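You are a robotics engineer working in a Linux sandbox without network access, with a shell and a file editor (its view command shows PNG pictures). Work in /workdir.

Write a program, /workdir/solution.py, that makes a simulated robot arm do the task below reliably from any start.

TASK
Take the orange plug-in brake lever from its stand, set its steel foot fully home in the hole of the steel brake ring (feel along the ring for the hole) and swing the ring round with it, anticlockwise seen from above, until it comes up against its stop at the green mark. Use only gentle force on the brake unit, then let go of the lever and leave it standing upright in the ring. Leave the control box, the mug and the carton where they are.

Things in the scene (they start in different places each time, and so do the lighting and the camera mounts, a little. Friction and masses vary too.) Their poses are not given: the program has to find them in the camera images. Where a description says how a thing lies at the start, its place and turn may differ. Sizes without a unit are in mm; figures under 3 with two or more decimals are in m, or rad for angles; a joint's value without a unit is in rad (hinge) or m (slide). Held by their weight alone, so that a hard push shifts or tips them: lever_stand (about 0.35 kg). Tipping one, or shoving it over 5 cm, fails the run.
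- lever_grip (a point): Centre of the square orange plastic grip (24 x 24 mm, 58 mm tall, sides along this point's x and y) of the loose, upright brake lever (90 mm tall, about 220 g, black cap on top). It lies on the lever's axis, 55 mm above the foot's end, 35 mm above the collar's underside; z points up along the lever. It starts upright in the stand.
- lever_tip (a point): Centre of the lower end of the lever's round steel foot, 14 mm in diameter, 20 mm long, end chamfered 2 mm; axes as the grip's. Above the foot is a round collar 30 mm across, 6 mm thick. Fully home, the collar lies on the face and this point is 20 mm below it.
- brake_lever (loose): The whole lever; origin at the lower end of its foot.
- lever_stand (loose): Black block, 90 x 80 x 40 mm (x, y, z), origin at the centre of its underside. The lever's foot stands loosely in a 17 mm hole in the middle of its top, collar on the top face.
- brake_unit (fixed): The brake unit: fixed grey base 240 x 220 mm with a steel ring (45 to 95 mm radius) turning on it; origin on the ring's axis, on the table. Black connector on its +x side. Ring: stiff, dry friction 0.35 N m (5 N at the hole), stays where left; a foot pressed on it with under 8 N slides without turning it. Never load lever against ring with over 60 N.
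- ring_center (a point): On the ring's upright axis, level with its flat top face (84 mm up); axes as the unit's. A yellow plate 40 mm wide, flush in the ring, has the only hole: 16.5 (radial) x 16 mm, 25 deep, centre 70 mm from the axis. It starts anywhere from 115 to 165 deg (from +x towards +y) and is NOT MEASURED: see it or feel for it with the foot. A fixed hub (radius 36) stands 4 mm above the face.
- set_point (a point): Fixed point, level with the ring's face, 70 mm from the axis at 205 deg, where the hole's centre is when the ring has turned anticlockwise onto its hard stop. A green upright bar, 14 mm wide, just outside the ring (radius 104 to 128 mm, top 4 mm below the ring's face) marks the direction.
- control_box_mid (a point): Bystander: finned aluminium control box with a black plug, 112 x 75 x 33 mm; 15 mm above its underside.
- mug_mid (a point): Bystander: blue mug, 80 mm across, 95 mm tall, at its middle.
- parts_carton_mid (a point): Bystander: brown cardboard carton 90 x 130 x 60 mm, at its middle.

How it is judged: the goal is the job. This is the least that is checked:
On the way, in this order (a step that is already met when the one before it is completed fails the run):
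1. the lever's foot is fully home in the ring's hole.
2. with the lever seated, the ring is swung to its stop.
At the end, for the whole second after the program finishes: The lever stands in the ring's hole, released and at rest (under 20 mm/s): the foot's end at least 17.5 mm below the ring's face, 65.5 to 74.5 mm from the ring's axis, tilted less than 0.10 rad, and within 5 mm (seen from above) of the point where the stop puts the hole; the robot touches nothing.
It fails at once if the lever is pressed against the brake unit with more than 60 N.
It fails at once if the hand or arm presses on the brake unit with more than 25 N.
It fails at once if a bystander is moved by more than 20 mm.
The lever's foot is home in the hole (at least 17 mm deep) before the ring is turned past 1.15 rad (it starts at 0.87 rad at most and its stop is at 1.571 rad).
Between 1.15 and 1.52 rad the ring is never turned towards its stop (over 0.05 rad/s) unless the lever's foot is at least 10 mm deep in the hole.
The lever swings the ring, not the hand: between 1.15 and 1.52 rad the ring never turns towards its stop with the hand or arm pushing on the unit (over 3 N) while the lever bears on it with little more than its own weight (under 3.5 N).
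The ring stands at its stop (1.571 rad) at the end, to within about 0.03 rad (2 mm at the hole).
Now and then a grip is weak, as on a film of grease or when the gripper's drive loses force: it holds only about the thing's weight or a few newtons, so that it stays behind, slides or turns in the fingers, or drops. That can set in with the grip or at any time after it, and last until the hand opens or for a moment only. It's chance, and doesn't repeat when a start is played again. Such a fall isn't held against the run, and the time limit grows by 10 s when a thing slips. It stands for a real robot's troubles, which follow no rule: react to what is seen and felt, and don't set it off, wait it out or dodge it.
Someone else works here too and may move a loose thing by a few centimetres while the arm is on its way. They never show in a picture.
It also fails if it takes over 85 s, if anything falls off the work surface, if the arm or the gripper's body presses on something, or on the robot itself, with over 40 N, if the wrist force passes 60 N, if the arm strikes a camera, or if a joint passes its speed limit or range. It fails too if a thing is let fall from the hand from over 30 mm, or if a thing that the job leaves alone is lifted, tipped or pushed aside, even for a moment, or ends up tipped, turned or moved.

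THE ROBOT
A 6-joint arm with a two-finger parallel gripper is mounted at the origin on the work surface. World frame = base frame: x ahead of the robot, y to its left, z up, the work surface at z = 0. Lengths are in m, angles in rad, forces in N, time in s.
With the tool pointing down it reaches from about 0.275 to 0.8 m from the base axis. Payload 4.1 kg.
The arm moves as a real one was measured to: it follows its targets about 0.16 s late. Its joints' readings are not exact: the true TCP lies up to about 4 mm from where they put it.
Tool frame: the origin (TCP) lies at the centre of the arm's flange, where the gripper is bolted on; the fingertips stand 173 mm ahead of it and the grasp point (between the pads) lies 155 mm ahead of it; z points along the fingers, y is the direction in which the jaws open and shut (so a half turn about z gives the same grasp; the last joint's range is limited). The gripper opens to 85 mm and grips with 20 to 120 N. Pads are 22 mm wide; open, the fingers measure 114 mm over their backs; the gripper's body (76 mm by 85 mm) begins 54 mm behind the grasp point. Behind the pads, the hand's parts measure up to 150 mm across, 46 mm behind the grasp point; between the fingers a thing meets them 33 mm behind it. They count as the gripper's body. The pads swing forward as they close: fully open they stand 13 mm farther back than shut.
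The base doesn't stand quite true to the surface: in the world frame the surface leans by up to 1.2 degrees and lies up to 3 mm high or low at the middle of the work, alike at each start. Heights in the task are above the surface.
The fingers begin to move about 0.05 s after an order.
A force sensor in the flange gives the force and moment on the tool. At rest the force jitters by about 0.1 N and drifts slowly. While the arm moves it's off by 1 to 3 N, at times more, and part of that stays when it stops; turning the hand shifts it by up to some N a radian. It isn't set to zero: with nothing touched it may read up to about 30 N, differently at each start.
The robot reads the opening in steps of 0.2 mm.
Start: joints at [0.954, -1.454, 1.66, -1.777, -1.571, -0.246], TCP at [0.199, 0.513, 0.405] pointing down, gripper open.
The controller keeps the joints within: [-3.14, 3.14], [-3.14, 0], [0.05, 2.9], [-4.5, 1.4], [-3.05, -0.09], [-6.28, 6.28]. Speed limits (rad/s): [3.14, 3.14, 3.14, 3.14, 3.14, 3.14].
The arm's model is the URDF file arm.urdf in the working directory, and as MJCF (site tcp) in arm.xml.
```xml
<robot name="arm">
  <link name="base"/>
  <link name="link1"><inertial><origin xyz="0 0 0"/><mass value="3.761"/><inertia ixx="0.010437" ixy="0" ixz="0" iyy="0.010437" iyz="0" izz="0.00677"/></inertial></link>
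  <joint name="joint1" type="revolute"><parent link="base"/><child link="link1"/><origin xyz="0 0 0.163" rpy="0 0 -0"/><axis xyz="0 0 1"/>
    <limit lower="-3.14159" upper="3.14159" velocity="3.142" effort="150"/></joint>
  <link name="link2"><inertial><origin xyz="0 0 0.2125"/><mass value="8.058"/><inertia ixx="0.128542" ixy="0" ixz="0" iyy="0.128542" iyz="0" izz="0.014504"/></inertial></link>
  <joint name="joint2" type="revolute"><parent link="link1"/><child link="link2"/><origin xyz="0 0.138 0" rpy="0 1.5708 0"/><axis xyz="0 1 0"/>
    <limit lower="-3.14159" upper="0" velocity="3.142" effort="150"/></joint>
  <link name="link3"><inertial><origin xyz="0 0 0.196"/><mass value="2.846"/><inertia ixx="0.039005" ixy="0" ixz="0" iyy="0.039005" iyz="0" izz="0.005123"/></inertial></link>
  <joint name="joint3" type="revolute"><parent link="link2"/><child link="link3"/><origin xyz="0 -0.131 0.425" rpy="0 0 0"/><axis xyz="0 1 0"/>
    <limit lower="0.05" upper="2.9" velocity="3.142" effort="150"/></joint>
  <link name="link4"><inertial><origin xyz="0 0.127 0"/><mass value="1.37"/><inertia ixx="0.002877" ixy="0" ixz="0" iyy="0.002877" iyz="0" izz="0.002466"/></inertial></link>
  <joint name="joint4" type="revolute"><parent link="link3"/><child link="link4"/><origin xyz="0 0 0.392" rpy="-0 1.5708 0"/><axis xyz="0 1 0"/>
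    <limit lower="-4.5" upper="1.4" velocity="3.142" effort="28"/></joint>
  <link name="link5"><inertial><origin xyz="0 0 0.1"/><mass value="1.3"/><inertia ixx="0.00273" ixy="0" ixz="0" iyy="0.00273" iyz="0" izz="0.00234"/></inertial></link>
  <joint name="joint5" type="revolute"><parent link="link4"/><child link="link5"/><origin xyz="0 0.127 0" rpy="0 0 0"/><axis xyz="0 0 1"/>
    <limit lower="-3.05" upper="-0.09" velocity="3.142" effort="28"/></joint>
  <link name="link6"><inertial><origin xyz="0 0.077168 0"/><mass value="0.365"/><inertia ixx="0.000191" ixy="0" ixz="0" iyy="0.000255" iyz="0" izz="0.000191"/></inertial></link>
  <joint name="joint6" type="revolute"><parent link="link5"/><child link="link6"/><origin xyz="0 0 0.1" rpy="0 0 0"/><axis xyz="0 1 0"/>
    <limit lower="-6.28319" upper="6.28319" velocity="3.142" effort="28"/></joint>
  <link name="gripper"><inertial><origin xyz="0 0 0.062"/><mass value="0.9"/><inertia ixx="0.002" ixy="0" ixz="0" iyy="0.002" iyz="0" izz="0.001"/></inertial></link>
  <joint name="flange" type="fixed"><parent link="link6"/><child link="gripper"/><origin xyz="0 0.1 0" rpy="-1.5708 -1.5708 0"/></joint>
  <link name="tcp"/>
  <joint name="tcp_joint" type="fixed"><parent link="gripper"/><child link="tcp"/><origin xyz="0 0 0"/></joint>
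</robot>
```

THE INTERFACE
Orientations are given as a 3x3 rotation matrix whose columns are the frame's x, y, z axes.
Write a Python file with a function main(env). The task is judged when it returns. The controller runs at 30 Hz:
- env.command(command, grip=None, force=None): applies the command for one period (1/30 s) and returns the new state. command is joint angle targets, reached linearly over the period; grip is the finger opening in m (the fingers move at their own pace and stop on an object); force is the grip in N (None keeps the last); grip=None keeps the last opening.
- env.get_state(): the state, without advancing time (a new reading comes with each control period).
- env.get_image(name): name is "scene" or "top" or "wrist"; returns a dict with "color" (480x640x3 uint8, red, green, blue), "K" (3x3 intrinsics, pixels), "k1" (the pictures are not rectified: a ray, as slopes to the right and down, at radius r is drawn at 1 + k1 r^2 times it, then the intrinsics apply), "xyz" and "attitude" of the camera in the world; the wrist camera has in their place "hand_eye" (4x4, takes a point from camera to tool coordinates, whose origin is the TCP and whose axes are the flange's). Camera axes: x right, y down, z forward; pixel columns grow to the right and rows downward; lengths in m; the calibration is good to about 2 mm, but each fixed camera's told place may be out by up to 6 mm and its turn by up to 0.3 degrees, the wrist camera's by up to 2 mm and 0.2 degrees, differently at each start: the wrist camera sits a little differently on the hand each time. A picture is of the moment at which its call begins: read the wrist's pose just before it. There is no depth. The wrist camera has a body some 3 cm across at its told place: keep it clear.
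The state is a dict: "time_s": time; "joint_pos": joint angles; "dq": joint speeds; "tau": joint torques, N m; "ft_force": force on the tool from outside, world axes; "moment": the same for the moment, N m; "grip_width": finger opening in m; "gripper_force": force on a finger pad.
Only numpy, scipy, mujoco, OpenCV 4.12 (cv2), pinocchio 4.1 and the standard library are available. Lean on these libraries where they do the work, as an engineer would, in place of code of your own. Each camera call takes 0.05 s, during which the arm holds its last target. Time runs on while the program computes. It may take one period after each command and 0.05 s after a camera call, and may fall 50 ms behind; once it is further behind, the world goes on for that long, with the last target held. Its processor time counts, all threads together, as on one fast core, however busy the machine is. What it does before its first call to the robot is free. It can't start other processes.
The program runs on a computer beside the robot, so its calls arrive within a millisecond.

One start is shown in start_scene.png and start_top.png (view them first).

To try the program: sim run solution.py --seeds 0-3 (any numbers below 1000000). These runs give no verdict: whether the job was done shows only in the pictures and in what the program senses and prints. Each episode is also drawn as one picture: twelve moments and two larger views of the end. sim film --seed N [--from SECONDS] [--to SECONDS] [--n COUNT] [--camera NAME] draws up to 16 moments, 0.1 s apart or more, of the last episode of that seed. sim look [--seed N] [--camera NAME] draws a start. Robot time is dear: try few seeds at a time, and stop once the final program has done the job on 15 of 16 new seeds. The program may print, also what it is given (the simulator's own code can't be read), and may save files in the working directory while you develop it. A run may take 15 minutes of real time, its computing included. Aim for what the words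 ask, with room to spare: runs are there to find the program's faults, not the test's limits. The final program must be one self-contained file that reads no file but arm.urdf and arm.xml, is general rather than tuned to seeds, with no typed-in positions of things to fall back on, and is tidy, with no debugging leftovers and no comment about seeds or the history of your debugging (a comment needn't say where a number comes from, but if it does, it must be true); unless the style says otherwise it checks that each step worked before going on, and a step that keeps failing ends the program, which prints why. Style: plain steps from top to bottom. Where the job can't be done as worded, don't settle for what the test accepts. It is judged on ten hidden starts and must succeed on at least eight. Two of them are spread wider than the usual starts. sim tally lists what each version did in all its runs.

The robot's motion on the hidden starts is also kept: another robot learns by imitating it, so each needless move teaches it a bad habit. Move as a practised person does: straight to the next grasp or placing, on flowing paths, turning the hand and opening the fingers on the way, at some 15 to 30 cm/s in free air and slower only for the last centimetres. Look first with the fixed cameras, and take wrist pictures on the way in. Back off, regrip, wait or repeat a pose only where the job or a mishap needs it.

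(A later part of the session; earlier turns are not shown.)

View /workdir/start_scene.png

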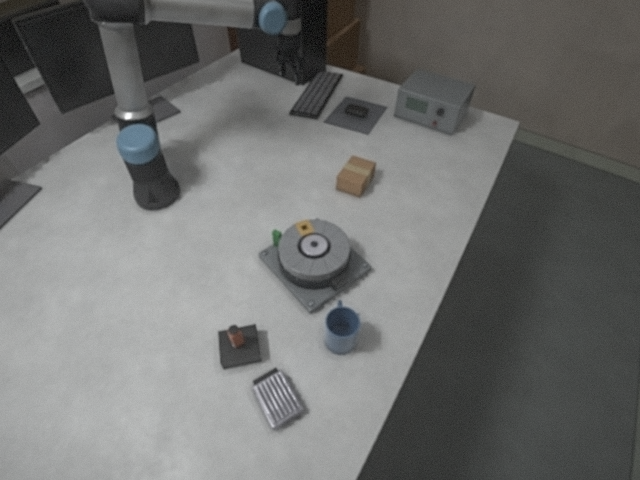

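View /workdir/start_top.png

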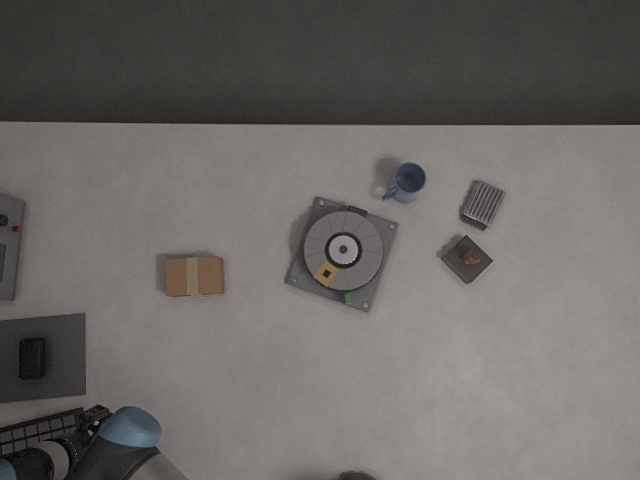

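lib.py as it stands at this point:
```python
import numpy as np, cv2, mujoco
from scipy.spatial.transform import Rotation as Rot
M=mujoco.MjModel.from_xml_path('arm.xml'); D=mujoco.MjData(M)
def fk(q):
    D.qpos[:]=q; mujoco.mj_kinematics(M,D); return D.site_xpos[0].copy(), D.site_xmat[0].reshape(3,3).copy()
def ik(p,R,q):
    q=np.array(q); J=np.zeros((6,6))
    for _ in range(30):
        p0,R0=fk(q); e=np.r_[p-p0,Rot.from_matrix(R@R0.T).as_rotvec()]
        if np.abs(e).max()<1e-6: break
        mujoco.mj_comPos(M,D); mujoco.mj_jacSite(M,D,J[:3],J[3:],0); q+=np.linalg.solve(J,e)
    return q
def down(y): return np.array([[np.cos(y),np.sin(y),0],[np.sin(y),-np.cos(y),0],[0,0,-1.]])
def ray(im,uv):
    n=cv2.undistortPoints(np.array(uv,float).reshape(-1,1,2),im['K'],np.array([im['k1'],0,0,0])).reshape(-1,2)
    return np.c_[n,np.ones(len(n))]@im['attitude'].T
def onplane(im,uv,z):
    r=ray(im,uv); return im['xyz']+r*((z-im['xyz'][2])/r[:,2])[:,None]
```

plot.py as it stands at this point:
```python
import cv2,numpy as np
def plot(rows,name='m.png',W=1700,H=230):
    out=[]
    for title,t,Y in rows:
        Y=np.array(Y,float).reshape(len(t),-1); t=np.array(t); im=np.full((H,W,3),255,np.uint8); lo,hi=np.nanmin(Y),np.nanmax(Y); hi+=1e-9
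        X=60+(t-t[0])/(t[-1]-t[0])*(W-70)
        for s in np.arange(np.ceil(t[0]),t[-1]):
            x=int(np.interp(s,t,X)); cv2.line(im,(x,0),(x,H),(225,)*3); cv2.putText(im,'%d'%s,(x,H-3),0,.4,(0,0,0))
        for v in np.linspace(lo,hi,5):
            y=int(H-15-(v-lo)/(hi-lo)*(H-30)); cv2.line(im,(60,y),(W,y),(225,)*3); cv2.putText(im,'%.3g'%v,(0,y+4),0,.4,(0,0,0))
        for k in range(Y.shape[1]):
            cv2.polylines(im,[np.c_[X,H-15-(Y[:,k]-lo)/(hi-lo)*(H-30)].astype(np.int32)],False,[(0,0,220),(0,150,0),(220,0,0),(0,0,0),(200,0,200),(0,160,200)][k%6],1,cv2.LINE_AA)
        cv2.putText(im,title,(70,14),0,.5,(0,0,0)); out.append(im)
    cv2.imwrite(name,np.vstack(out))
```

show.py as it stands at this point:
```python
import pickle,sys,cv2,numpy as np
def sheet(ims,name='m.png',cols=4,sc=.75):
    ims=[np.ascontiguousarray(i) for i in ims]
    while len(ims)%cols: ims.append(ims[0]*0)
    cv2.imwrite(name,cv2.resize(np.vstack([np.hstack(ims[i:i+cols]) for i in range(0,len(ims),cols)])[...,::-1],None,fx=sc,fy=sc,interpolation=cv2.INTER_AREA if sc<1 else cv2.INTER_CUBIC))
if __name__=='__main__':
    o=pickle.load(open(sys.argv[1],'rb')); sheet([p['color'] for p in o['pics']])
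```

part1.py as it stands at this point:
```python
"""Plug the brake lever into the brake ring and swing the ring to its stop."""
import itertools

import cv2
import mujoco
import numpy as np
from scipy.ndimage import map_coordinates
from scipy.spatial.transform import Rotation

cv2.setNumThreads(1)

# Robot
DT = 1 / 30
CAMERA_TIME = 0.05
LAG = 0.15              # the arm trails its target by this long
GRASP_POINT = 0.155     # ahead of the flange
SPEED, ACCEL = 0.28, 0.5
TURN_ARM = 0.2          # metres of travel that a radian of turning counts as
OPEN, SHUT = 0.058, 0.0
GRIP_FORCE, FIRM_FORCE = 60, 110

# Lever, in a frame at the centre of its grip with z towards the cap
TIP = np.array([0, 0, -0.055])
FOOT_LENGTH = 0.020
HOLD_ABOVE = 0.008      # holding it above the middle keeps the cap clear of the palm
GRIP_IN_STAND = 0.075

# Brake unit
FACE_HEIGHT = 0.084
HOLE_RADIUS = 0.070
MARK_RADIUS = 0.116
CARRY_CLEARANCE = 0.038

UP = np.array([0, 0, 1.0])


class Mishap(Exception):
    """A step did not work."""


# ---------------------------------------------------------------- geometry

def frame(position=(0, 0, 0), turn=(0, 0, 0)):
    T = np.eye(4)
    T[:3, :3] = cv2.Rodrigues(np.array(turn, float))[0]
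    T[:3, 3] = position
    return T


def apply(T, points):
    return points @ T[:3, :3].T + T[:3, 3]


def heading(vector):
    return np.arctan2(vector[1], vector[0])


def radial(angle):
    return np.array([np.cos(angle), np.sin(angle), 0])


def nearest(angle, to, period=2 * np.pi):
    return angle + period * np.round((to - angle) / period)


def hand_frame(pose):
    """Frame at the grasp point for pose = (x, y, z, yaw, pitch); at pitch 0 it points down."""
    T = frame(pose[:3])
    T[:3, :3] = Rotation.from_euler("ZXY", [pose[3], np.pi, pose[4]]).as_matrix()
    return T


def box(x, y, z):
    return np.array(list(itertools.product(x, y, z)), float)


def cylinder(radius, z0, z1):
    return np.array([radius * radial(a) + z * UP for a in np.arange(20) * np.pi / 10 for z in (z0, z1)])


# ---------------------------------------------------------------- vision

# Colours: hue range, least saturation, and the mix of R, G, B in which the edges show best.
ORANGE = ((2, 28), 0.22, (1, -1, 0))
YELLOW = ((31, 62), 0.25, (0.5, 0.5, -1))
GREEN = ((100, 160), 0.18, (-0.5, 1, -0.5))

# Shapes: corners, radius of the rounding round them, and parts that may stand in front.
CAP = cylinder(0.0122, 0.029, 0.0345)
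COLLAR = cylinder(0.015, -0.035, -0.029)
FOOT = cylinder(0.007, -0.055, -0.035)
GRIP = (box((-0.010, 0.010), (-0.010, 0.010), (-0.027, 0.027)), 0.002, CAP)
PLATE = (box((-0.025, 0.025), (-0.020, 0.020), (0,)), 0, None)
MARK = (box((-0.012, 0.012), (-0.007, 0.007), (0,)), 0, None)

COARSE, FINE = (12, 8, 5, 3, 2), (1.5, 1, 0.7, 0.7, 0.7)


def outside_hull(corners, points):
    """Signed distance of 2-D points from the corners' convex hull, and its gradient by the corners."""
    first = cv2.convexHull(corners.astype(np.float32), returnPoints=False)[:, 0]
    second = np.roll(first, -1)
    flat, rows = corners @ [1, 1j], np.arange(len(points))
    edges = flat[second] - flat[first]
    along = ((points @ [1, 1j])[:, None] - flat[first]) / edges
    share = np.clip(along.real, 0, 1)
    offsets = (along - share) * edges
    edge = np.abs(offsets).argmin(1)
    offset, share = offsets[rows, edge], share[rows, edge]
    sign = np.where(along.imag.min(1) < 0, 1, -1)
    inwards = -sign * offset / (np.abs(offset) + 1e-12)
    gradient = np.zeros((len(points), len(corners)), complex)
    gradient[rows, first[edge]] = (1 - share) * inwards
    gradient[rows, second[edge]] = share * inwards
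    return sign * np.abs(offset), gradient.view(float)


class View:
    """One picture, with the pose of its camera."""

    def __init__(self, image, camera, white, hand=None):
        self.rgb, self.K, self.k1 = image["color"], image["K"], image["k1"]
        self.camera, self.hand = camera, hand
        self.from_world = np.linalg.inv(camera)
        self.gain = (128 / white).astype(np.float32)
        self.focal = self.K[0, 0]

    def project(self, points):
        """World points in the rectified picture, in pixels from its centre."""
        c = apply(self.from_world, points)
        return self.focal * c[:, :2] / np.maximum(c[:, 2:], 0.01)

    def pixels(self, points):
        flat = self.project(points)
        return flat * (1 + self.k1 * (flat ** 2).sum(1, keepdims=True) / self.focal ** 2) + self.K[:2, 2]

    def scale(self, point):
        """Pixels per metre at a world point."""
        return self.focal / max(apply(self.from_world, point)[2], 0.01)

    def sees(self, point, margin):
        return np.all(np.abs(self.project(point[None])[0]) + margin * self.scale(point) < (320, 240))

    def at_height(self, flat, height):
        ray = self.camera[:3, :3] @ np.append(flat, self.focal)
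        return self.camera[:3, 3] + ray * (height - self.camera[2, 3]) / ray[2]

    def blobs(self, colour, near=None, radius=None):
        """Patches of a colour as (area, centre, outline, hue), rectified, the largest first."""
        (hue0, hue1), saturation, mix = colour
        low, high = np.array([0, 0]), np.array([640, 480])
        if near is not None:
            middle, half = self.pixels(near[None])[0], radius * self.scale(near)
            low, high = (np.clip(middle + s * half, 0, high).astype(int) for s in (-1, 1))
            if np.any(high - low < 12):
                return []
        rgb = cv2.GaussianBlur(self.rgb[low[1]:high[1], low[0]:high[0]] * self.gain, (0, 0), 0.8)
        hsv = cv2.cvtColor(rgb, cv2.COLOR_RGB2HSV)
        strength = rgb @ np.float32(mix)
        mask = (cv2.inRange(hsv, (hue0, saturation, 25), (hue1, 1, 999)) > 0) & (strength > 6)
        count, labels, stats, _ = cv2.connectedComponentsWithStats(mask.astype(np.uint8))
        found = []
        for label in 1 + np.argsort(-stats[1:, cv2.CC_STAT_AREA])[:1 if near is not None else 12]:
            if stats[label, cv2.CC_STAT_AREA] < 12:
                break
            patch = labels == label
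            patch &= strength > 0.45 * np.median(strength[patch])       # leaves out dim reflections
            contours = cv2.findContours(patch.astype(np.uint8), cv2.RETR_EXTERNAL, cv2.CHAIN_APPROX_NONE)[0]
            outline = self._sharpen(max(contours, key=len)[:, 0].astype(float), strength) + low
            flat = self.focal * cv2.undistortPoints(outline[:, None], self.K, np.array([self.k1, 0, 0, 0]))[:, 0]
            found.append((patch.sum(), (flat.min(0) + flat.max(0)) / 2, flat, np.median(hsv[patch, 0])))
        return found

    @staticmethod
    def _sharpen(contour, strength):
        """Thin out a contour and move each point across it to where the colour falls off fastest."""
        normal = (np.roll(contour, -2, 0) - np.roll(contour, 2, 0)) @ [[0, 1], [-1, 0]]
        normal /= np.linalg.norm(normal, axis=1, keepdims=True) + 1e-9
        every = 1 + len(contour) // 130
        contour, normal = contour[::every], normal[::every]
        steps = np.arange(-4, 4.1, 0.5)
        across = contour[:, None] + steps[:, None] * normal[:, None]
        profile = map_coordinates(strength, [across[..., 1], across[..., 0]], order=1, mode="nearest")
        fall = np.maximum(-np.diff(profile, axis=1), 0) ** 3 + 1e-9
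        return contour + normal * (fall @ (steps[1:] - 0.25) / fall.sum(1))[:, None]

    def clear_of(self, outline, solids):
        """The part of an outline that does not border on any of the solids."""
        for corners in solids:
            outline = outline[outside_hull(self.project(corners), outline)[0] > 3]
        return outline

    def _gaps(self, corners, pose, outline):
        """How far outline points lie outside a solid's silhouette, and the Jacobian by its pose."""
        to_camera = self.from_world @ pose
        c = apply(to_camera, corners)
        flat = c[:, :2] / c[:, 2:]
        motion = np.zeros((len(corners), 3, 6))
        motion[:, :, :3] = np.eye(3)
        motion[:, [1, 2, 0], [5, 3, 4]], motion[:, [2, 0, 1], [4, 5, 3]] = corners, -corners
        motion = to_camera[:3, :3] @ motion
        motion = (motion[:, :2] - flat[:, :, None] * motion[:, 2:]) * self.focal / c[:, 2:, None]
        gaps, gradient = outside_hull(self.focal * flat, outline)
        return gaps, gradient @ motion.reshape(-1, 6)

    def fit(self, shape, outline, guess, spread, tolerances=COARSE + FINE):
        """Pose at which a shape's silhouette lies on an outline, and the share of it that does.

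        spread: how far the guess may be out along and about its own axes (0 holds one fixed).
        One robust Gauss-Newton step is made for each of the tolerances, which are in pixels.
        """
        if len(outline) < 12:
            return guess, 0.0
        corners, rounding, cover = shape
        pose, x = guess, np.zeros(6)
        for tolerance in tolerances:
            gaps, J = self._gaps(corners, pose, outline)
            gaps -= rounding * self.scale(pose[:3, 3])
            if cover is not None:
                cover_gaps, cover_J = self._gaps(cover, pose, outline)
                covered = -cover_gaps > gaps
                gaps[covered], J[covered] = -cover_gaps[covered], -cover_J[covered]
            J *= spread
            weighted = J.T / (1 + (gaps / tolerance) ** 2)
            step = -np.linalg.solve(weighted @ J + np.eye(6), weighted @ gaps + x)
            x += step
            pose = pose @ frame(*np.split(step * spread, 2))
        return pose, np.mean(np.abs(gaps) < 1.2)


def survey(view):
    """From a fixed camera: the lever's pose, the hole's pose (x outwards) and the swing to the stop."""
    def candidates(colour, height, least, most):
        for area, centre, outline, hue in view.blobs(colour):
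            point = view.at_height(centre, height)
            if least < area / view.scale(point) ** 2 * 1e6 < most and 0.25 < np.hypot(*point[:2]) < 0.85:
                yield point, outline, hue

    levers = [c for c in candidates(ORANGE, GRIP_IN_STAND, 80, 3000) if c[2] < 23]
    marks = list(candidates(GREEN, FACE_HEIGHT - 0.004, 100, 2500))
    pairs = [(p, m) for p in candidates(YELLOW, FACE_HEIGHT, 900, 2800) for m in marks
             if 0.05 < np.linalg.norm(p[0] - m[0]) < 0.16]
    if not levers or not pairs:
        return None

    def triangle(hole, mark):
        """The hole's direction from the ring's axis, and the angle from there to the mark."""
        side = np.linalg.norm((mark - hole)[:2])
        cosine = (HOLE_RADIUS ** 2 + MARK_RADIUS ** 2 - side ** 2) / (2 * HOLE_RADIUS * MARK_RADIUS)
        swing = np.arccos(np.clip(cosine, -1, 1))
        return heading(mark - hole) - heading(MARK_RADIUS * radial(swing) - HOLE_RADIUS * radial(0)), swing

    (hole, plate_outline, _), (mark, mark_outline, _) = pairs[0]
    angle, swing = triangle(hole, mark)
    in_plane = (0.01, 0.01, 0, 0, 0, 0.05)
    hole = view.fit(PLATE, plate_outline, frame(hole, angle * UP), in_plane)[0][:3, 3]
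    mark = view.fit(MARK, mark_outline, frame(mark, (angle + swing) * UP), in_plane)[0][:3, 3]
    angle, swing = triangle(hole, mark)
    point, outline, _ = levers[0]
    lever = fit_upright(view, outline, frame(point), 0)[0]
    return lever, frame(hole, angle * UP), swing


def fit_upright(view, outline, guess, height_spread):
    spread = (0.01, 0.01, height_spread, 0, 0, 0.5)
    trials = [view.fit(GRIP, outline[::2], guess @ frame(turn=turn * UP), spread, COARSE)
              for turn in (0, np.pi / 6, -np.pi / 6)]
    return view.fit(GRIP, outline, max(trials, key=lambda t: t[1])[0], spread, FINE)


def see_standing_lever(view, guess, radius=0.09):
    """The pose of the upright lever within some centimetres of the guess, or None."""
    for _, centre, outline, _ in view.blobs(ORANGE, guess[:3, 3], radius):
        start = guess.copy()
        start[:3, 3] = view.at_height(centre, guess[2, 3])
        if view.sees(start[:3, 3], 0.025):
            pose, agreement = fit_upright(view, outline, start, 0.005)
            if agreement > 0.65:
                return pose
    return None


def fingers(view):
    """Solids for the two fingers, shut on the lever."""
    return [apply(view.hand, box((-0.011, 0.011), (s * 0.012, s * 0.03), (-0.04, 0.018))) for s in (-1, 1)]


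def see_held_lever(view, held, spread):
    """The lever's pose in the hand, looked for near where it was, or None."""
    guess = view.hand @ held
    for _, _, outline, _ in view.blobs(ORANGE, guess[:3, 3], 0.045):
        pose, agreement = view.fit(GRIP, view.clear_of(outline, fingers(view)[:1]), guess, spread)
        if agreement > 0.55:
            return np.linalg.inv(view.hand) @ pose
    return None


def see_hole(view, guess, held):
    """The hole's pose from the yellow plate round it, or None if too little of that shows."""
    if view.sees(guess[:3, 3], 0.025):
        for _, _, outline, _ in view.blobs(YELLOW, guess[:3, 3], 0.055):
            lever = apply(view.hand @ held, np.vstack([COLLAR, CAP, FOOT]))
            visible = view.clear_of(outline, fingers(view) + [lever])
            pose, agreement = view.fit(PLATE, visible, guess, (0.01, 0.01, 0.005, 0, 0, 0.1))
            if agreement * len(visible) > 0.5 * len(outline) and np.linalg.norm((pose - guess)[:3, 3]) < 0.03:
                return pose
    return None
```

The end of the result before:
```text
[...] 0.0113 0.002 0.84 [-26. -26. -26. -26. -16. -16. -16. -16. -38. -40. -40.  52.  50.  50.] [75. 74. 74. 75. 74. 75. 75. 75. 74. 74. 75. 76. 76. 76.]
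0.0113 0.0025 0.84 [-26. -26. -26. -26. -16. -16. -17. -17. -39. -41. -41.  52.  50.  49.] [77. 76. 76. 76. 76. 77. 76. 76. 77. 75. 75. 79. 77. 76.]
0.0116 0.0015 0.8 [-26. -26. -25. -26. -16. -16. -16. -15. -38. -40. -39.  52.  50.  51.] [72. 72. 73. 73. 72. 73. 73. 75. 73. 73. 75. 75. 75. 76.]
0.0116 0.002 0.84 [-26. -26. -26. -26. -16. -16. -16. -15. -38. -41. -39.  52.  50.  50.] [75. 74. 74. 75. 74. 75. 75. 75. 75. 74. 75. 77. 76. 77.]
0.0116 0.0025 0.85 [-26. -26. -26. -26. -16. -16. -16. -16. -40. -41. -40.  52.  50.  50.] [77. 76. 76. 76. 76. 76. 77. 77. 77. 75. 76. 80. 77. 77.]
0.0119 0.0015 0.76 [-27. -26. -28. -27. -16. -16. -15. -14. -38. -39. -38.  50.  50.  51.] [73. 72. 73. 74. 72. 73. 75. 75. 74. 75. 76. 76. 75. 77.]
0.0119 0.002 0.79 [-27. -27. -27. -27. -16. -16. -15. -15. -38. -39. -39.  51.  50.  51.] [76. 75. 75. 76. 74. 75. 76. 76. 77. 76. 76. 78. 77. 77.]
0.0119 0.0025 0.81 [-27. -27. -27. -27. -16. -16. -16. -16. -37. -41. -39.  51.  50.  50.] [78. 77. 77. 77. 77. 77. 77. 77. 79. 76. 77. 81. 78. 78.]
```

```bash
cd /workdir; sed -i 's/CAP = cylinder(0.0122/CAP = cylinder(0.0115/' part1.py; cat > part2.py <<'E'


# ---------------------------------------------------------------- robot

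class Arm:
    """Moves the hand by smooth strokes that may overlap, and reads its senses."""

    def __init__(self, env):
        self.model = mujoco.MjModel.from_xml_path("arm.xml")
        self.data = mujoco.MjData(self.model)
        self.env = env
        self.state = env.get_state()
        self.joints = np.array(self.state["joint_pos"])
        hand = self.hand()
        self.base = np.array([*hand[:3, 3], heading(hand[:3, 0]), 0])
        self.strokes, self.clock = [], 0.0
        self.opening, self.grip_force = None, GRIP_FORCE
        self.readings, self.tool_bias, self.zero = [], np.zeros(3), np.zeros(3)
        image = env.get_image("wrist")
        self.hand_eye = frame(-GRASP_POINT * UP) @ image["hand_eye"]
        self.white = np.median(image["color"][:320:8, ::8].reshape(-1, 3), 0)
        self.last_image = image

    def hand(self, joints=None):
        """The grasp point's frame, by default where it is now."""
        self.data.qpos[:] = self.state["joint_pos"] if joints is None else joints
        mujoco.mj_kinematics(self.model, self.data)
        T = frame(self.data.site_xpos[0])
        T[:3, :3] = self.data.site_xmat[0].reshape(3, 3)
        return T @ frame(GRASP_POINT * UP)

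    def solve(self, pose):
        wanted, joints, J = hand_frame(pose), self.joints.copy(), np.zeros((6, 6))
        for _ in range(20):
            T = self.hand(joints)
            turn = Rotation.from_matrix(wanted[:3, :3] @ T[:3, :3].T).as_rotvec()
            error = np.append(wanted[:3, 3] - T[:3, 3], turn)
            if np.abs(error).max() < 1e-5:
                low, high = self.model.jnt_range.T
                if np.all((low + 0.03 < joints) & (joints < high - 0.03)):
                    return joints
                break
            mujoco.mj_comPos(self.model, self.data)
            mujoco.mj_jac(self.model, self.data, J[:3], J[3:], T[:3, 3].copy(), self.model.nbody - 1)
            joints += np.clip(np.linalg.solve(J, error), -0.4, 0.4)
        raise Failure("the hand cannot reach the place")

    # Motion

    def goal(self):
        """The pose at which the strokes under way will end."""
        return self.base + sum(change for *_, change in self.strokes)

    def target(self):
        def ramp_up(t, ramp):
            u = np.clip(t, 0, ramp)
            return (u - ramp / np.pi * np.sin(np.pi * u / ramp)) / 2 + max(t - ramp, 0)

        pose = self.base.copy()
        for start, end, ramp, change in self.strokes:
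            covered = ramp_up(self.clock - start, ramp) - ramp_up(self.clock - end + ramp, ramp)
            pose += change * covered / (end - start - ramp)
        return pose

    def move(self, goal, axes=ALL, speed=SPEED, until=0.0):
        """Start a stroke that takes some axes to the goal, lasting at least until a time; returns its end."""
        change = (goal - self.goal()) * axes
        length = max(np.linalg.norm(change[:3]), TURN_ARM * np.linalg.norm(change[3:]))
        ramp = np.clip(RAMP * np.sqrt(length / speed / RAMP), 0.15, RAMP)
        end = max(self.clock + max(length / speed, ramp) + ramp, until)
        self.strokes.append((self.clock, end, ramp, change))
        return end

    def halt(self, relax=False):
        """Drop the strokes under way; relax also gives up the way that the arm still trails by."""
        self.base, self.strokes = self.target(), []
        if relax:
            self.base[:3] = self.hand()[:3, 3]

    def step(self, ahead=0.0):
        self.clock += DT + ahead
        self.joints = self.solve(self.target())
        self.state = self.env.command(self.joints, grip=self.opening, force=self.grip_force)
        self.readings.append((self.hand()[:3, :3], np.array(self.state["ft_force"])))
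        self.base = self.base + sum(s[3] for s in self.strokes if s[1] <= self.clock)
        self.strokes = [s for s in self.strokes if s[1] > self.clock]

    def run(self, until, limit=None):
        """Carry on until a time; a force over the limit is a collision."""
        while self.clock < until:
            self.step()
            if limit and np.linalg.norm(self.force()) > limit:
                self.halt(relax=True)
                raise Mishap("the hand bumped into something")

    # Senses

    def learn_force_bias(self):
        """From the free motion so far, find the part of the sensor's offset that turns with the hand."""
        turns, forces = (np.array(part) for part in zip(*self.readings))
        A = (turns - turns.mean(0)).reshape(-1, 3)
        self.tool_bias = np.linalg.solve(A.T @ A + 0.2 * np.eye(3), A.T @ (forces - forces.mean(0)).ravel())

    def force(self, count=2):
        return np.mean([f - R @ self.tool_bias for R, f in self.readings[-count:]], 0) - self.zero

    def tare(self):
        self.zero = self.zero + self.force(6)

    def wrist_view(self):
        """The wrist camera as it is placed now, with its last picture."""
        hand = self.hand()
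        return View(self.last_image, hand @ self.hand_eye, self.white, hand)

    def look(self):
        """A wrist picture on the move: the pause for it is made up half before and half after."""
        self.step(ahead=CAMERA_TIME / 2)
        self.last_image = self.env.get_image("wrist")
        self.clock += CAMERA_TIME / 2
        return self.wrist_view()

    def fixed_view(self, name):
        image = self.env.get_image(name)
        camera = frame(image["xyz"])
        camera[:3, :3] = image["attitude"]
        return View(image, camera, np.median(image["color"][200:440:6, 100:400:6].reshape(-1, 3), 0))

    def holds_something(self):
        return self.state["grip_width"] > 0.018

    def grips_firmly(self):
        return self.state["gripper_force"] > GRIP_FORCE / 3 and abs(self.state["grip_width"] - 0.024) < 0.003


class Ring:
    """What is known of the ring: the hole's place and direction from the axis, and that of the stop."""

    def __init__(self, hole, swing):
        self.hole = hole[:3, 3].copy()
        self.angle = heading(hole[:3, 0]) % (2 * np.pi)
        self.stop = self.angle + swing

    def hole_frame(self):
        return frame(self.hole, self.angle * UP)

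    def centre(self):
        return self.hole - HOLE_RADIUS * radial(self.angle)

    def correct(self, hole):
        turn = nearest(heading(hole[:3, 0]), self.angle) - self.angle
        self.hole, self.angle, self.stop = hole[:3, 3].copy(), self.angle + turn, self.stop + turn

    def turn_to(self, tip):
        """Note that the ring has turned so that its hole is at the lever's tip."""
        centre = self.centre()
        self.angle = nearest(heading(tip - centre), self.angle)
        self.hole = centre + HOLE_RADIUS * radial(self.angle)

    def depth(self, lever):
        return self.hole[2] - apply(lever, TIP)[2]

    def holds(self, lever):
        """Whether the lever stands home in the ring."""
        radius = np.linalg.norm((apply(lever, TIP) - self.centre())[:2])
        return abs(radius - HOLE_RADIUS) < 0.006 and abs(self.depth(lever) - FOOT_LENGTH) < 0.006


# ---------------------------------------------------------------- steps

def upright_at(held, tip, yaw):
    """The hand's pose that stands the held lever upright with its tip at a point."""
    pose = np.array([0, 0, 0, yaw, np.arctan2(held[0, 2], -held[2, 2])])
    pose[:3] = tip - apply(hand_frame(pose) @ held, TIP)
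    return pose


def follow_held(arm, view, held):
    """The lever's pose in the hand, and whether it has slipped from where it was."""
    seen = see_held_lever(view, held) if arm.holds_something() else None
    if seen is None:
        arm.halt()
        raise Mishap("the lever is no longer in the hand")
    slipped = max(np.linalg.norm(apply(seen, p) - apply(held, p)) for p in (TIP, 0 * TIP)) > SLIP
    return (seen if slipped else held), slipped


def reach_for(arm, lever, yaw):
    """Bring the open hand round the standing lever, following it by the wrist camera; returns its pose."""
    def grasp_pose():
        return np.array([*lever[:3, 3] + HOLD_ABOVE * UP, nearest(heading(lever[:3, 0]), yaw, np.pi / 2), 0])

    def misplaced(pose, tolerance):
        off = grasp_pose() - pose
        return np.linalg.norm(off[:2]) > tolerance or abs(off[3]) > 15 * tolerance

    arm.opening, arm.grip_force = OPEN, GRIP_FORCE
    hover = np.array([0, 0, HOVER, 0, 0])
    if misplaced(arm.goal(), 0.012) and arm.goal()[2] < (grasp_pose() + hover)[2] - 0.01:
        arm.run(arm.move(grasp_pose() + hover, VERTICAL) - 0.2)
    yaw = grasp_pose()[3]
    over = arm.move(grasp_pose(), ACROSS)
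    if arm.goal()[2] > (grasp_pose() + hover)[2]:
        arm.move(grasp_pose() + hover, VERTICAL, until=over + 0.3)
    down, last_seen, deadline = None, -np.inf, over + 5

    while down is None or arm.clock < down + LAG:
        arm.run(min(arm.clock + 0.22, down + LAG - DT if down else np.inf), limit=BUMP if down else None)
        if arm.clock > deadline or arm.clock > max(over, last_seen) + 1.2:
            raise Mishap("the lever is not to be seen where it was")
        if not arm.wrist_view().sees(lever[:3, 3], 0.03) and arm.clock < over:
            continue
        seen = see_standing_lever(arm.look(), lever)
        if seen is not None:
            lever, last_seen = seen, arm.clock
            yaw = grasp_pose()[3]
            if misplaced(arm.goal(), 0.007):
                if down:
                    arm.halt()
                    arm.run(arm.move(grasp_pose() + hover, VERTICAL) - 0.2)
                over, down = arm.move(grasp_pose(), ACROSS, until=over), None
            elif misplaced(arm.goal(), 0.001):
                end = arm.move(grasp_pose(), ACROSS, until=over)
                down = down and max(down, end)
        if down is None and over - arm.clock < 0.4 and arm.clock - last_seen < 0.5:
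            if not arm.tool_bias.any():
                arm.learn_force_bias()
            arm.tare()
            down = arm.move(grasp_pose(), VERTICAL, speed=0.14, until=over + 0.2)
    return lever


def close_on(arm, lever):
    """Shut the fingers on the lever; returns its pose in the hand."""
    arm.tare()
    arm.opening = SHUT
    deadline = arm.clock + 0.7
    while not arm.grips_firmly():
        if arm.clock > deadline:
            raise Mishap("the grip is not firm")
        arm.step()
    view = arm.look()
    held = np.linalg.inv(view.hand) @ lever
    tilt = np.arctan2(held[0, 2], -held[2, 2])
    held = frame(held[:3, 3], (0, -tilt, 0)) @ frame(turn=(np.pi, 0, 0))     # the pads square it up
    held = see_held_lever(view, held, just_gripped=True)
    if held is None:
        raise Mishap("the lever is not between the fingers")
    return held


def lift_out(arm, held, ring):
    """Draw the lever up out of its stand; if it slips, set it back."""
    rest = apply(arm.hand() @ held, TIP)[2]
    start = arm.clock
    arm.move(arm.goal() + [0, 0, ring.hole[2] + CARRY_CLEARANCE - rest, 0, 0], VERTICAL)
    for moment in (0.36, 0.5):
        arm.run(start + moment, limit=BUMP)
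        held, slipped = follow_held(arm, arm.look(), held)
        if slipped or not arm.grips_firmly():
            arm.halt(relax=True)
            arm.run(arm.clock + LAG)
            held, _ = follow_held(arm, arm.look(), held)
            arm.tare()
            lower(arm, held, rest + FOOT_LENGTH, beyond=0)
            raise Mishap("the lever slipped as it was lifted")


def carry(arm, held, ring):
    """Take the lever over the hole, watching both; returns the lever's pose in the hand."""
    def over_hole():
        return upright_at(held, ring.hole + CARRY_CLEARANCE * UP, ring.angle - np.pi)

    over = arm.move(over_hole(), ACROSS)
    arm.tare()
    hole_seen = False
    while over - arm.clock > (0.2 if hole_seen else -0.5):
        arm.run(min(arm.clock + 0.25, max(over - 0.2, arm.clock + 0.1)), limit=BUMP)
        view = arm.look()
        held, slipped = follow_held(arm, view, held)
        if slipped:
            print("the lever slipped in the fingers: gripping harder")
            arm.grip_force = FIRM_FORCE
            over = max(over, arm.move(over_hole()))
        hole = see_hole(view, ring.hole_frame(), held)
        if hole is not None:
            ring.correct(hole)
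            hole_seen = True
            arm.move(over_hole(), ACROSS, until=over)
    return held


def lower(arm, held, face, beyond=0.003, watch=None):
    """Lower the lever into a hole in a face until it meets something, at most to a little beyond home."""
    speed, free = 0.0, True
    while True:
        depth = face - apply(hand_frame(arm.target()) @ held, TIP)[2]
        if free and depth > -0.006:
            free = False
            if speed:
                arm.tare()
        if arm.force()[2] > (8 if free else 4.5):
            return arm.halt(relax=True)
        if depth > FOOT_LENGTH + beyond or not arm.holds_something():
            return arm.halt()
        speed = min(speed + 0.02, np.interp(depth, (-0.035, -0.004, 0.014, 0.018), (0.12, 0.02, 0.02, 0.008)))
        arm.base[2] -= speed * DT
        if watch and depth > watch[0]:
            watch, action = None, watch[1]
            held = action()
        else:
            arm.step()


def feel_for_hole(arm, ring):
    """Slide the foot lightly to and fro along the ring until it sinks in; returns whether it did."""
    outward, onward = radial(ring.angle), radial(ring.angle + np.pi / 2)
    stations = [a * onward + r * outward for a, r in
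                ((0.005, 0), (-0.005, 0), (-0.005, 0.003), (0.005, 0.003), (0.005, -0.003), (-0.005, -0.003),
                 (-0.011, 0), (0.011, 0))]
    offset, heights = np.zeros(3), [arm.hand()[2, 3]]
    deadline = arm.clock + 14
    while stations and arm.clock < deadline and arm.holds_something():
        force = arm.force()
        sideways = force * (1, 1, 0)
        sinking = len(heights) < 10 or heights[-10] - heights[-1] > 0.00015
        if sinking or np.linalg.norm(sideways) > 4:
            arm.base[:3] += GIVE * 1.5 * DT * deadband(sideways, 1.0)
        if not sinking:
            way = stations[0] - offset
            stride = way * min(1, 0.007 * DT / np.linalg.norm(way))
            offset += stride
            arm.base[:3] += stride
            if np.allclose(offset, stations[0]):
                stations.pop(0)
        arm.base[2] += GIVE * 1.5 * DT * (force[2] - 5.5)
        arm.step()
        heights.append(arm.hand()[2, 3])
        if heights[0] - heights[-1] > 0.004:
            return True
    return False


def deadband(force, width):
    return force - np.clip(force, -width, width)


def seat(arm, held, ring):
    """Set the foot home in the hole; returns the lever's pose in the hand."""
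    def last_look():
        nonlocal held
        view = arm.look()
        held, _ = follow_held(arm, view, held)
        hole = see_hole(view, ring.hole_frame(), held)
        if hole is not None:
            ring.correct(hole)
        arm.move(upright_at(held, ring.hole, arm.goal()[3]), ACROSS)
        return held

    arm.tare()
    lower(arm, held, ring.hole[2], watch=(-0.027, last_look))
    for _ in range(4):
        view = arm.look()
        held, slipped = follow_held(arm, view, held)
        if ring.depth(view.hand @ held) > FOOT_LENGTH - 0.003:
            if slipped or not arm.grips_firmly():
                raise Mishap("the lever is home, but the grip on it is weak")
            return held
        print("the foot is not home yet: feeling for the hole")
        if feel_for_hole(arm, ring):
            lower(arm, held, ring.hole[2])
        else:
            above = upright_at(held, ring.hole + CARRY_CLEARANCE * UP, arm.goal()[3])
            arm.run(arm.move(above, VERTICAL) - 0.3)
            held = carry(arm, held, ring)
            arm.tare()
            lower(arm, held, ring.hole[2], watch=(-0.027, last_look))
    raise Failure("the foot would not go into the hole")


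def swing(arm, held, ring):
    """Push the ring round until the stop is felt, turning the hand with it."""
    tip = apply(hand_frame(arm.target()) @ held, TIP)
    centre = tip - HOLE_RADIUS * radial(ring.angle)
    angle, rate, radius, sunk = ring.angle, 0.0, HOLE_RADIUS, 0.0
    yaw_offset = arm.target()[3] - angle
    drag, next_look = [5.0], arm.clock + 0.5
    try:
        while True:
            force = arm.force()
            resistance = -force @ radial(angle + np.pi / 2)
            if angle > ring.stop - 0.04 and resistance > np.clip(np.median(drag) + 5, 10, 15):
                return
            if np.linalg.norm(force) > 22:
                raise Mishap("the ring jams short of the mark")
            if angle > ring.stop + 0.15:
                raise Mishap("no stop was felt at the mark")
            if not arm.grips_firmly():
                raise Mishap("the grip gave way during the swing")
            if rate > 0.2:
                drag.append(resistance)
            looking = arm.clock > next_look and angle < ring.stop - 0.15
            period = DT + CAMERA_TIME * looking
            rate = min(rate + 2 * period, 0.8, np.sqrt(0.11 ** 2 + 2.4 * max(ring.stop - 0.03 - angle, 0)))
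            angle += rate * period
            radius += GIVE * period * deadband(force @ radial(angle), 2.0)
            sunk = np.clip(sunk + GIVE * period * (3 - force[2]), -0.004, 0.003)
            arm.base[:4] = upright_at(held, centre + radius * radial(angle) - sunk * UP, angle + yaw_offset)[:4]
            if not looking:
                arm.step()
            elif follow_held(arm, arm.look(), held)[1]:
                raise Mishap("the lever slipped during the swing")
            else:
                next_look = arm.clock + 0.5
    finally:
        arm.halt(relax=True)
        ring.turn_to(apply(arm.hand() @ held, TIP))


def let_go(arm):
    arm.run(arm.clock + 0.1)
    arm.opening = OPEN
    deadline = arm.clock + 0.8
    while arm.state["grip_width"] < OPEN - 0.012 and arm.clock < deadline:
        arm.step()


def withdraw_and_check(arm, lever, ring):
    """Raise the open hand, and see on the way that the lever stays home in the ring at the mark."""
    end = arm.move(arm.goal() + [0, 0, 0.09, 0, 0], VERTICAL, speed=0.2)
    seen = None
    for moment in (end - 0.35, end, end + LAG):
        arm.run(moment)
        if seen is None:
            seen = see_standing_lever(arm.look(), lever)
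    if seen is None or not ring.holds(seen):
        raise Mishap("the lever does not stand home in the ring")
    ring.turn_to(apply(seen, TIP))
    print(f"the lever stands {1000 * ring.depth(seen):.1f} mm deep, {ring.angle - ring.stop:+.3f} rad from the mark")
    if ring.angle < ring.stop - 0.05:
        raise Mishap("the ring is short of the mark")


def find_again(arm, lever):
    """After a mishap: open the hand and find the lever."""
    let_go(arm)
    seen = see_standing_lever(arm.look(), lever)
    if seen is None:
        arm.run(arm.move(arm.goal() + [0, 0, 0.1, 0, 0], VERTICAL) + 0.8)
        arm.fixed_view("top"), arm.fixed_view("scene")
        seen = see_standing_lever(arm.look(), lever)
    if seen is None:
        raise Failure("the lever cannot be found")
    return seen


def do_job(arm):
    for _ in range(3):
        scene = survey(arm.fixed_view("top"))
        if scene:
            break
    else:
        raise Failure("the top camera does not show the lever, the yellow plate and the green mark")
    lever, ring = scene[0], Ring(*scene[1:])

    for _ in range(6):
        try:
            in_ring = ring.holds(lever)
            lever = reach_for(arm, lever, ring.angle - np.pi if in_ring else heading(lever[:3, 3]))
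            held = close_on(arm, lever)
            if in_ring:
                ring.turn_to(apply(lever, TIP))
            else:
                lift_out(arm, held, ring)
                held = carry(arm, held, ring)
                lever = frame(ring.hole + (-TIP[2] - FOOT_LENGTH) * UP, ring.angle * UP)
                held = seat(arm, held, ring)
            swing(arm, held, ring)
            lever = frame((arm.hand() @ held)[:3, 3], ring.angle * UP)
            let_go(arm)
            withdraw_and_check(arm, lever, ring)
            return
        except Mishap as mishap:
            print(f"{arm.state['time_s']:.1f} s: {mishap}")
            lever = find_again(arm, lever)
    raise Failure("too many mishaps")


def main(env):
    try:
        do_job(Arm(env))
        print("done")
    except Failure as failure:
        print(f"giving up: {failure}")
E
python3 - <<'E'
s=open('part1.py').read()
s=s.replace("SPEED, ACCEL = 0.28, 0.5\n","SPEED = 0.28\nRAMP = 0.55             # time taken to get up to speed\n")
s=s.replace("GRIP_FORCE, FIRM_FORCE = 60, 110\n","""GRIP_FORCE, FIRM_FORCE = 60, 110
BUMP = 15               # a force that nothing but a collision gives in free air
GIVE = 0.0003           # m/s per N with which the hand yields in contact
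ALL, ACROSS, VERTICAL = np.array([(1, 1, 1, 1, 1), (1, 1, 0, 1, 1), (0, 0, 1, 0, 0)])   # axes of a pose
""")
s=s.replace("GRIP_IN_STAND = 0.075\n","GRIP_IN_STAND = 0.075\nHOVER = 0.07            # over the grasp, the fingertips clear the cap\nSLIP = 0.0025\n")
s=s.replace('''    """A step did not work."""
''','''    """A step did not work; the lever can be let go and taken again."""


class Failure(Exception):
    """The job cannot be finished."""
''')
a=s.index('def see_held_lever'); b=s.index('def see_hole')
s=s[:a]+'''def see_held_lever(view, held, just_gripped=False):
    """The lever's pose in the hand, looked for near where it was, or None."""
    spread = (0.001, 0.003, 0.001, 0, 0.01, 0) if just_gripped else (0.004, 0, 0.008, 0, 0.1, 0)
    slips = [frame()] if just_gripped else [frame(), frame(-0.012 * UP), frame(-0.028 * UP),
                                            frame(turn=(0, 0.25, 0)), frame(turn=(0, -0.25, 0))]
    guess = view.hand @ held
    for _, _, outline, _ in view.blobs(ORANGE, guess[:3, 3], 0.04):
        outline = view.clear_of(outline, fingers(view)[:1])
        best, most = None, 0.45
        for slip in slips:
            pose, agreement = view.fit(GRIP, outline, guess @ slip, spread)
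            if agreement > most:
                best, most = np.linalg.inv(view.hand) @ pose, agreement
            if most > 0.65:
                break
        return best
    return None


'''+s[b:]
s=s.replace("            if agreement > 0.65:\n                return pose","            if agreement > 0.58:\n                return pose")
open('part1.py','w').write(s)
E
cat > tail.py <<'E'


import pickle as _p, time as _t
_main=main
class _Env:
    def __init__(s,e): s.e=e; s.log=[]; s.pics=[]; s.st=None
    def get_state(s): s.st=s.e.get_state(); return s.st
    def command(s,q,grip=None,force=None): s.st=s.e.command(q,grip=grip,force=force); s.log.append((np.array(q),s.st)); return s.st
    def get_image(s,n): im=s.e.get_image(n); s.pics.append(dict(im,name=n,s=s.st)); return im
_ev=[]
def _wrap(n,E):
    f=globals()[n]
    def g(*a,**k):
        t=E.st['time_s']
        if not n.startswith('see'): _ev.append((t,n,None,None))
        r=f(*a,**k)
        if n.startswith('see'): _ev.append((t,n,r,len(E.pics)-1))
        return r
    globals()[n]=g
def main(env):
    E=_Env(env); E.get_state()
    for n in [n for n in ('reach_for close_on lift_out carry seat lower feel_for_hole swing let_go withdraw_and_check find_again see_standing_lever see_held_lever see_hole see_fallen_lever pick_up_fallen').split() if n in globals()]: _wrap(n,E)
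    try: _main(E)
    finally:
        name='d/r_%d.pkl'%(_t.time()*1000%1e8); print(name,' '.join('%s@%.1f'%(e[1][:5],e[0]) for e in _ev if e[3] is None), 'miss:',[(e[1][4:8],round(e[0],1)) for e in _ev if e[3] is not None and e[2] is None and e[1]!='see_hole'],'holes',sum(e[1]=='see_hole' and e[2] is not None for e in _ev))
        _p.dump(dict(log=E.log,pics=E.pics,ev=_ev),open(name,'wb'))
E
cat > build.sh <<'E'
cat part1.py part2.py > solution.py; cat solution.py tail.py > dev.py
E
cat > rep.py <<'E'
import sys,pickle; from lib import *; from plot import *; from show import sheet
np.set_printoptions(precision=1,suppress=True,linewidth=170)
o=pickle.load(open(sys.argv[1],'rb')); t0,t1=(float(sys.argv[2]),float(sys.argv[3])) if len(sys.argv)>2 else (0,999)
L=[l for l in o['log'] if t0<=l[1]['time_s']<=t1]; t=np.array([s['time_s'] for q,s in L])
F=np.array([s['ft_force'] for q,s in L]); P=np.array([fk(s['joint_pos'])[0]+.155*fk(s['joint_pos'])[1][:,2] for q,s in L]); V=np.diff(P,axis=0)/np.diff(t)[:,None]
yaw=np.unwrap([np.arctan2(*fk(s['joint_pos'])[1][1::-1,0]) for q,s in L])
plot([('F',t,F-F[0]),('v',t[1:],np.c_[V,np.linalg.norm(V,axis=1)]),('z',t,P[:,2]),('yaw',t,yaw),('g',t,[(s['grip_width']*1000,s['gripper_force']) for q,s in L]),('dt',t[1:],np.diff(t))],H=200)
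for tt,n,r,i in o['ev']:
    if t0<=tt<=t1: print('%.2f'%tt,n,i,'' if r is None else (r[:3,3]*1000,np.degrees(Rot.from_matrix(r[:3,:3]).as_euler('ZYX'))))
I=[cv2.putText(p['color'].copy(),'%.2f'%p['s']['time_s'],(5,30),0,1,(255,0,0),2) for p in o['pics'] if t0<=p['s']['time_s']<=t1]
sheet(I,'m2.png',6 if len(I)>12 else 4,.5 if len(I)>12 else .75)
E
sh build.sh; sim run dev.py --seeds 0-3
```

```text
seed 0: stopped at 40.25 s: the program stopped with an error, or used up its computing time (40.25 s)
  peaks (forces smoothed over 0.04 s; joint_speed as a share of its limit): {'wrist_N': 14.53, 'joint_speed': 0.35}
  printed:
    Traceback (most recent call last):
      File "/workdir/dev.py", line 845, in main
        _p.dump(dict(log=E.log,pics=E.pics,ev=_ev),open(name,'wb'))
        ~~~~~~~^^^^^^^^^^^^^^^^^^^^^^^^^^^^^^^^^^^^^^^^^^^^^^^^^^^^
    OSError: [Errno 27] File too large
    14.3 s: the lever does not stand home in the ring
    20.1 s: the lever slipped as it was lifted
    26.2 s: the lever does not stand home in the ring
    32.2 s: the lever does not stand home in the ring
    37.9 s: the lever slipped as it was lifted
    giving up: the lever cannot be found
    d/r_21090835.pkl reach@0.0 close@4.7 lift_@5.0 carry@5.7 seat@7.5 lower@7.5 swing@9.9 let_g@12.8 withd@13.1 find_@14.3 let_g@14.3 reach@16.4 close@18.0 lift_@18.4 lower@19.1 find_@20.1 let_g@20.1 reach@22.3 close@23.9 swing@24.3 let_g@24.7 withd@25.0 find_@26.2 let_g@26.2 reach@28.3 close@29.9 swing@30.2 let_g@30.6 withd@31.0 find_@32.2 let_g@32.2 reach@34.2 close@35.8 lift_@36.2 lower@36.9 find_@37.9 let_g@37.9 miss: [('stan', 4.7), ('stan', 13.8), ('stan', 14.2), ('stan', 14.3), ('stan', 14.5), ('stan', 17.0), ('stan', 17.4), ('stan', 17.7), ('stan', 18.0), ('stan', 20.4), ('stan', 23.0), ('stan', 23.3), ('stan', 23.6), ('stan', 23.9), ('stan', 25.7), ('stan', 26.1), ('stan', 26.2), ('stan', 26.4), ('stan', 28.9), ('stan', 29.2), ('stan', 29.6), ('stan', 29.9), ('stan', 31.7), ('stan', 32.0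), ('stan', 32.2), ('stan', 32.4), ('stan', 34.9), ('stan', 35.2), ('stan', 35.5), ('stan', 35.8), ('stan', 38.3), ('stan', 40.2)] holes 2
seed 1: ran (15.45 s)
  peaks (forces smoothed over 0.04 s; joint_speed as a share of its limit): {'wrist_N': 15.35, 'joint_speed': 0.34}
  printed:
    the lever stands 22.5 mm deep, +0.024 rad from the mark
    done
    d/r_20994612.pkl reach@0.0 close@4.9 lift_@5.3 carry@5.9 seat@7.9 lower@7.9 swing@10.4 let_g@12.7 withd@13.0 miss: [] holes 3
seed 2: ran (15.47 s)
  peaks (forces smoothed over 0.04 s; joint_speed as a share of its limit): {'wrist_N': 13.94, 'joint_speed': 0.35}
  printed:
    the lever stands 20.6 mm deep, +0.049 rad from the mark
    done
    d/r_21019432.pkl reach@0.0 close@4.5 lift_@4.8 carry@5.5 seat@7.0 lower@7.0 swing@9.5 let_g@12.7 withd@13.0 miss: [] holes 1
seed 3: ran (15.2 s)
  peaks (forces smoothed over 0.04 s; joint_speed as a share of its limit): {'wrist_N': 14.54, 'joint_speed': 0.34}
  printed:
    the lever stands 22.8 mm deep, +0.028 rad from the mark
    done
    d/r_20993035.pkl reach@0.0 close@4.6 lift_@5.0 carry@5.6 seat@7.7 lower@7.7 swing@10.1 let_g@12.4 withd@12.8 miss: [] holes 3
seed 0 drawn, picture: /workdir/pics/film_10_0.png
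seed 1 drawn, picture: /workdir/pics/film_10_1.png
seed 2 drawn, picture: /workdir/pics/film_10_2.png
seed 3 drawn, picture: /workdir/pics/film_10_3.png
4 run
```

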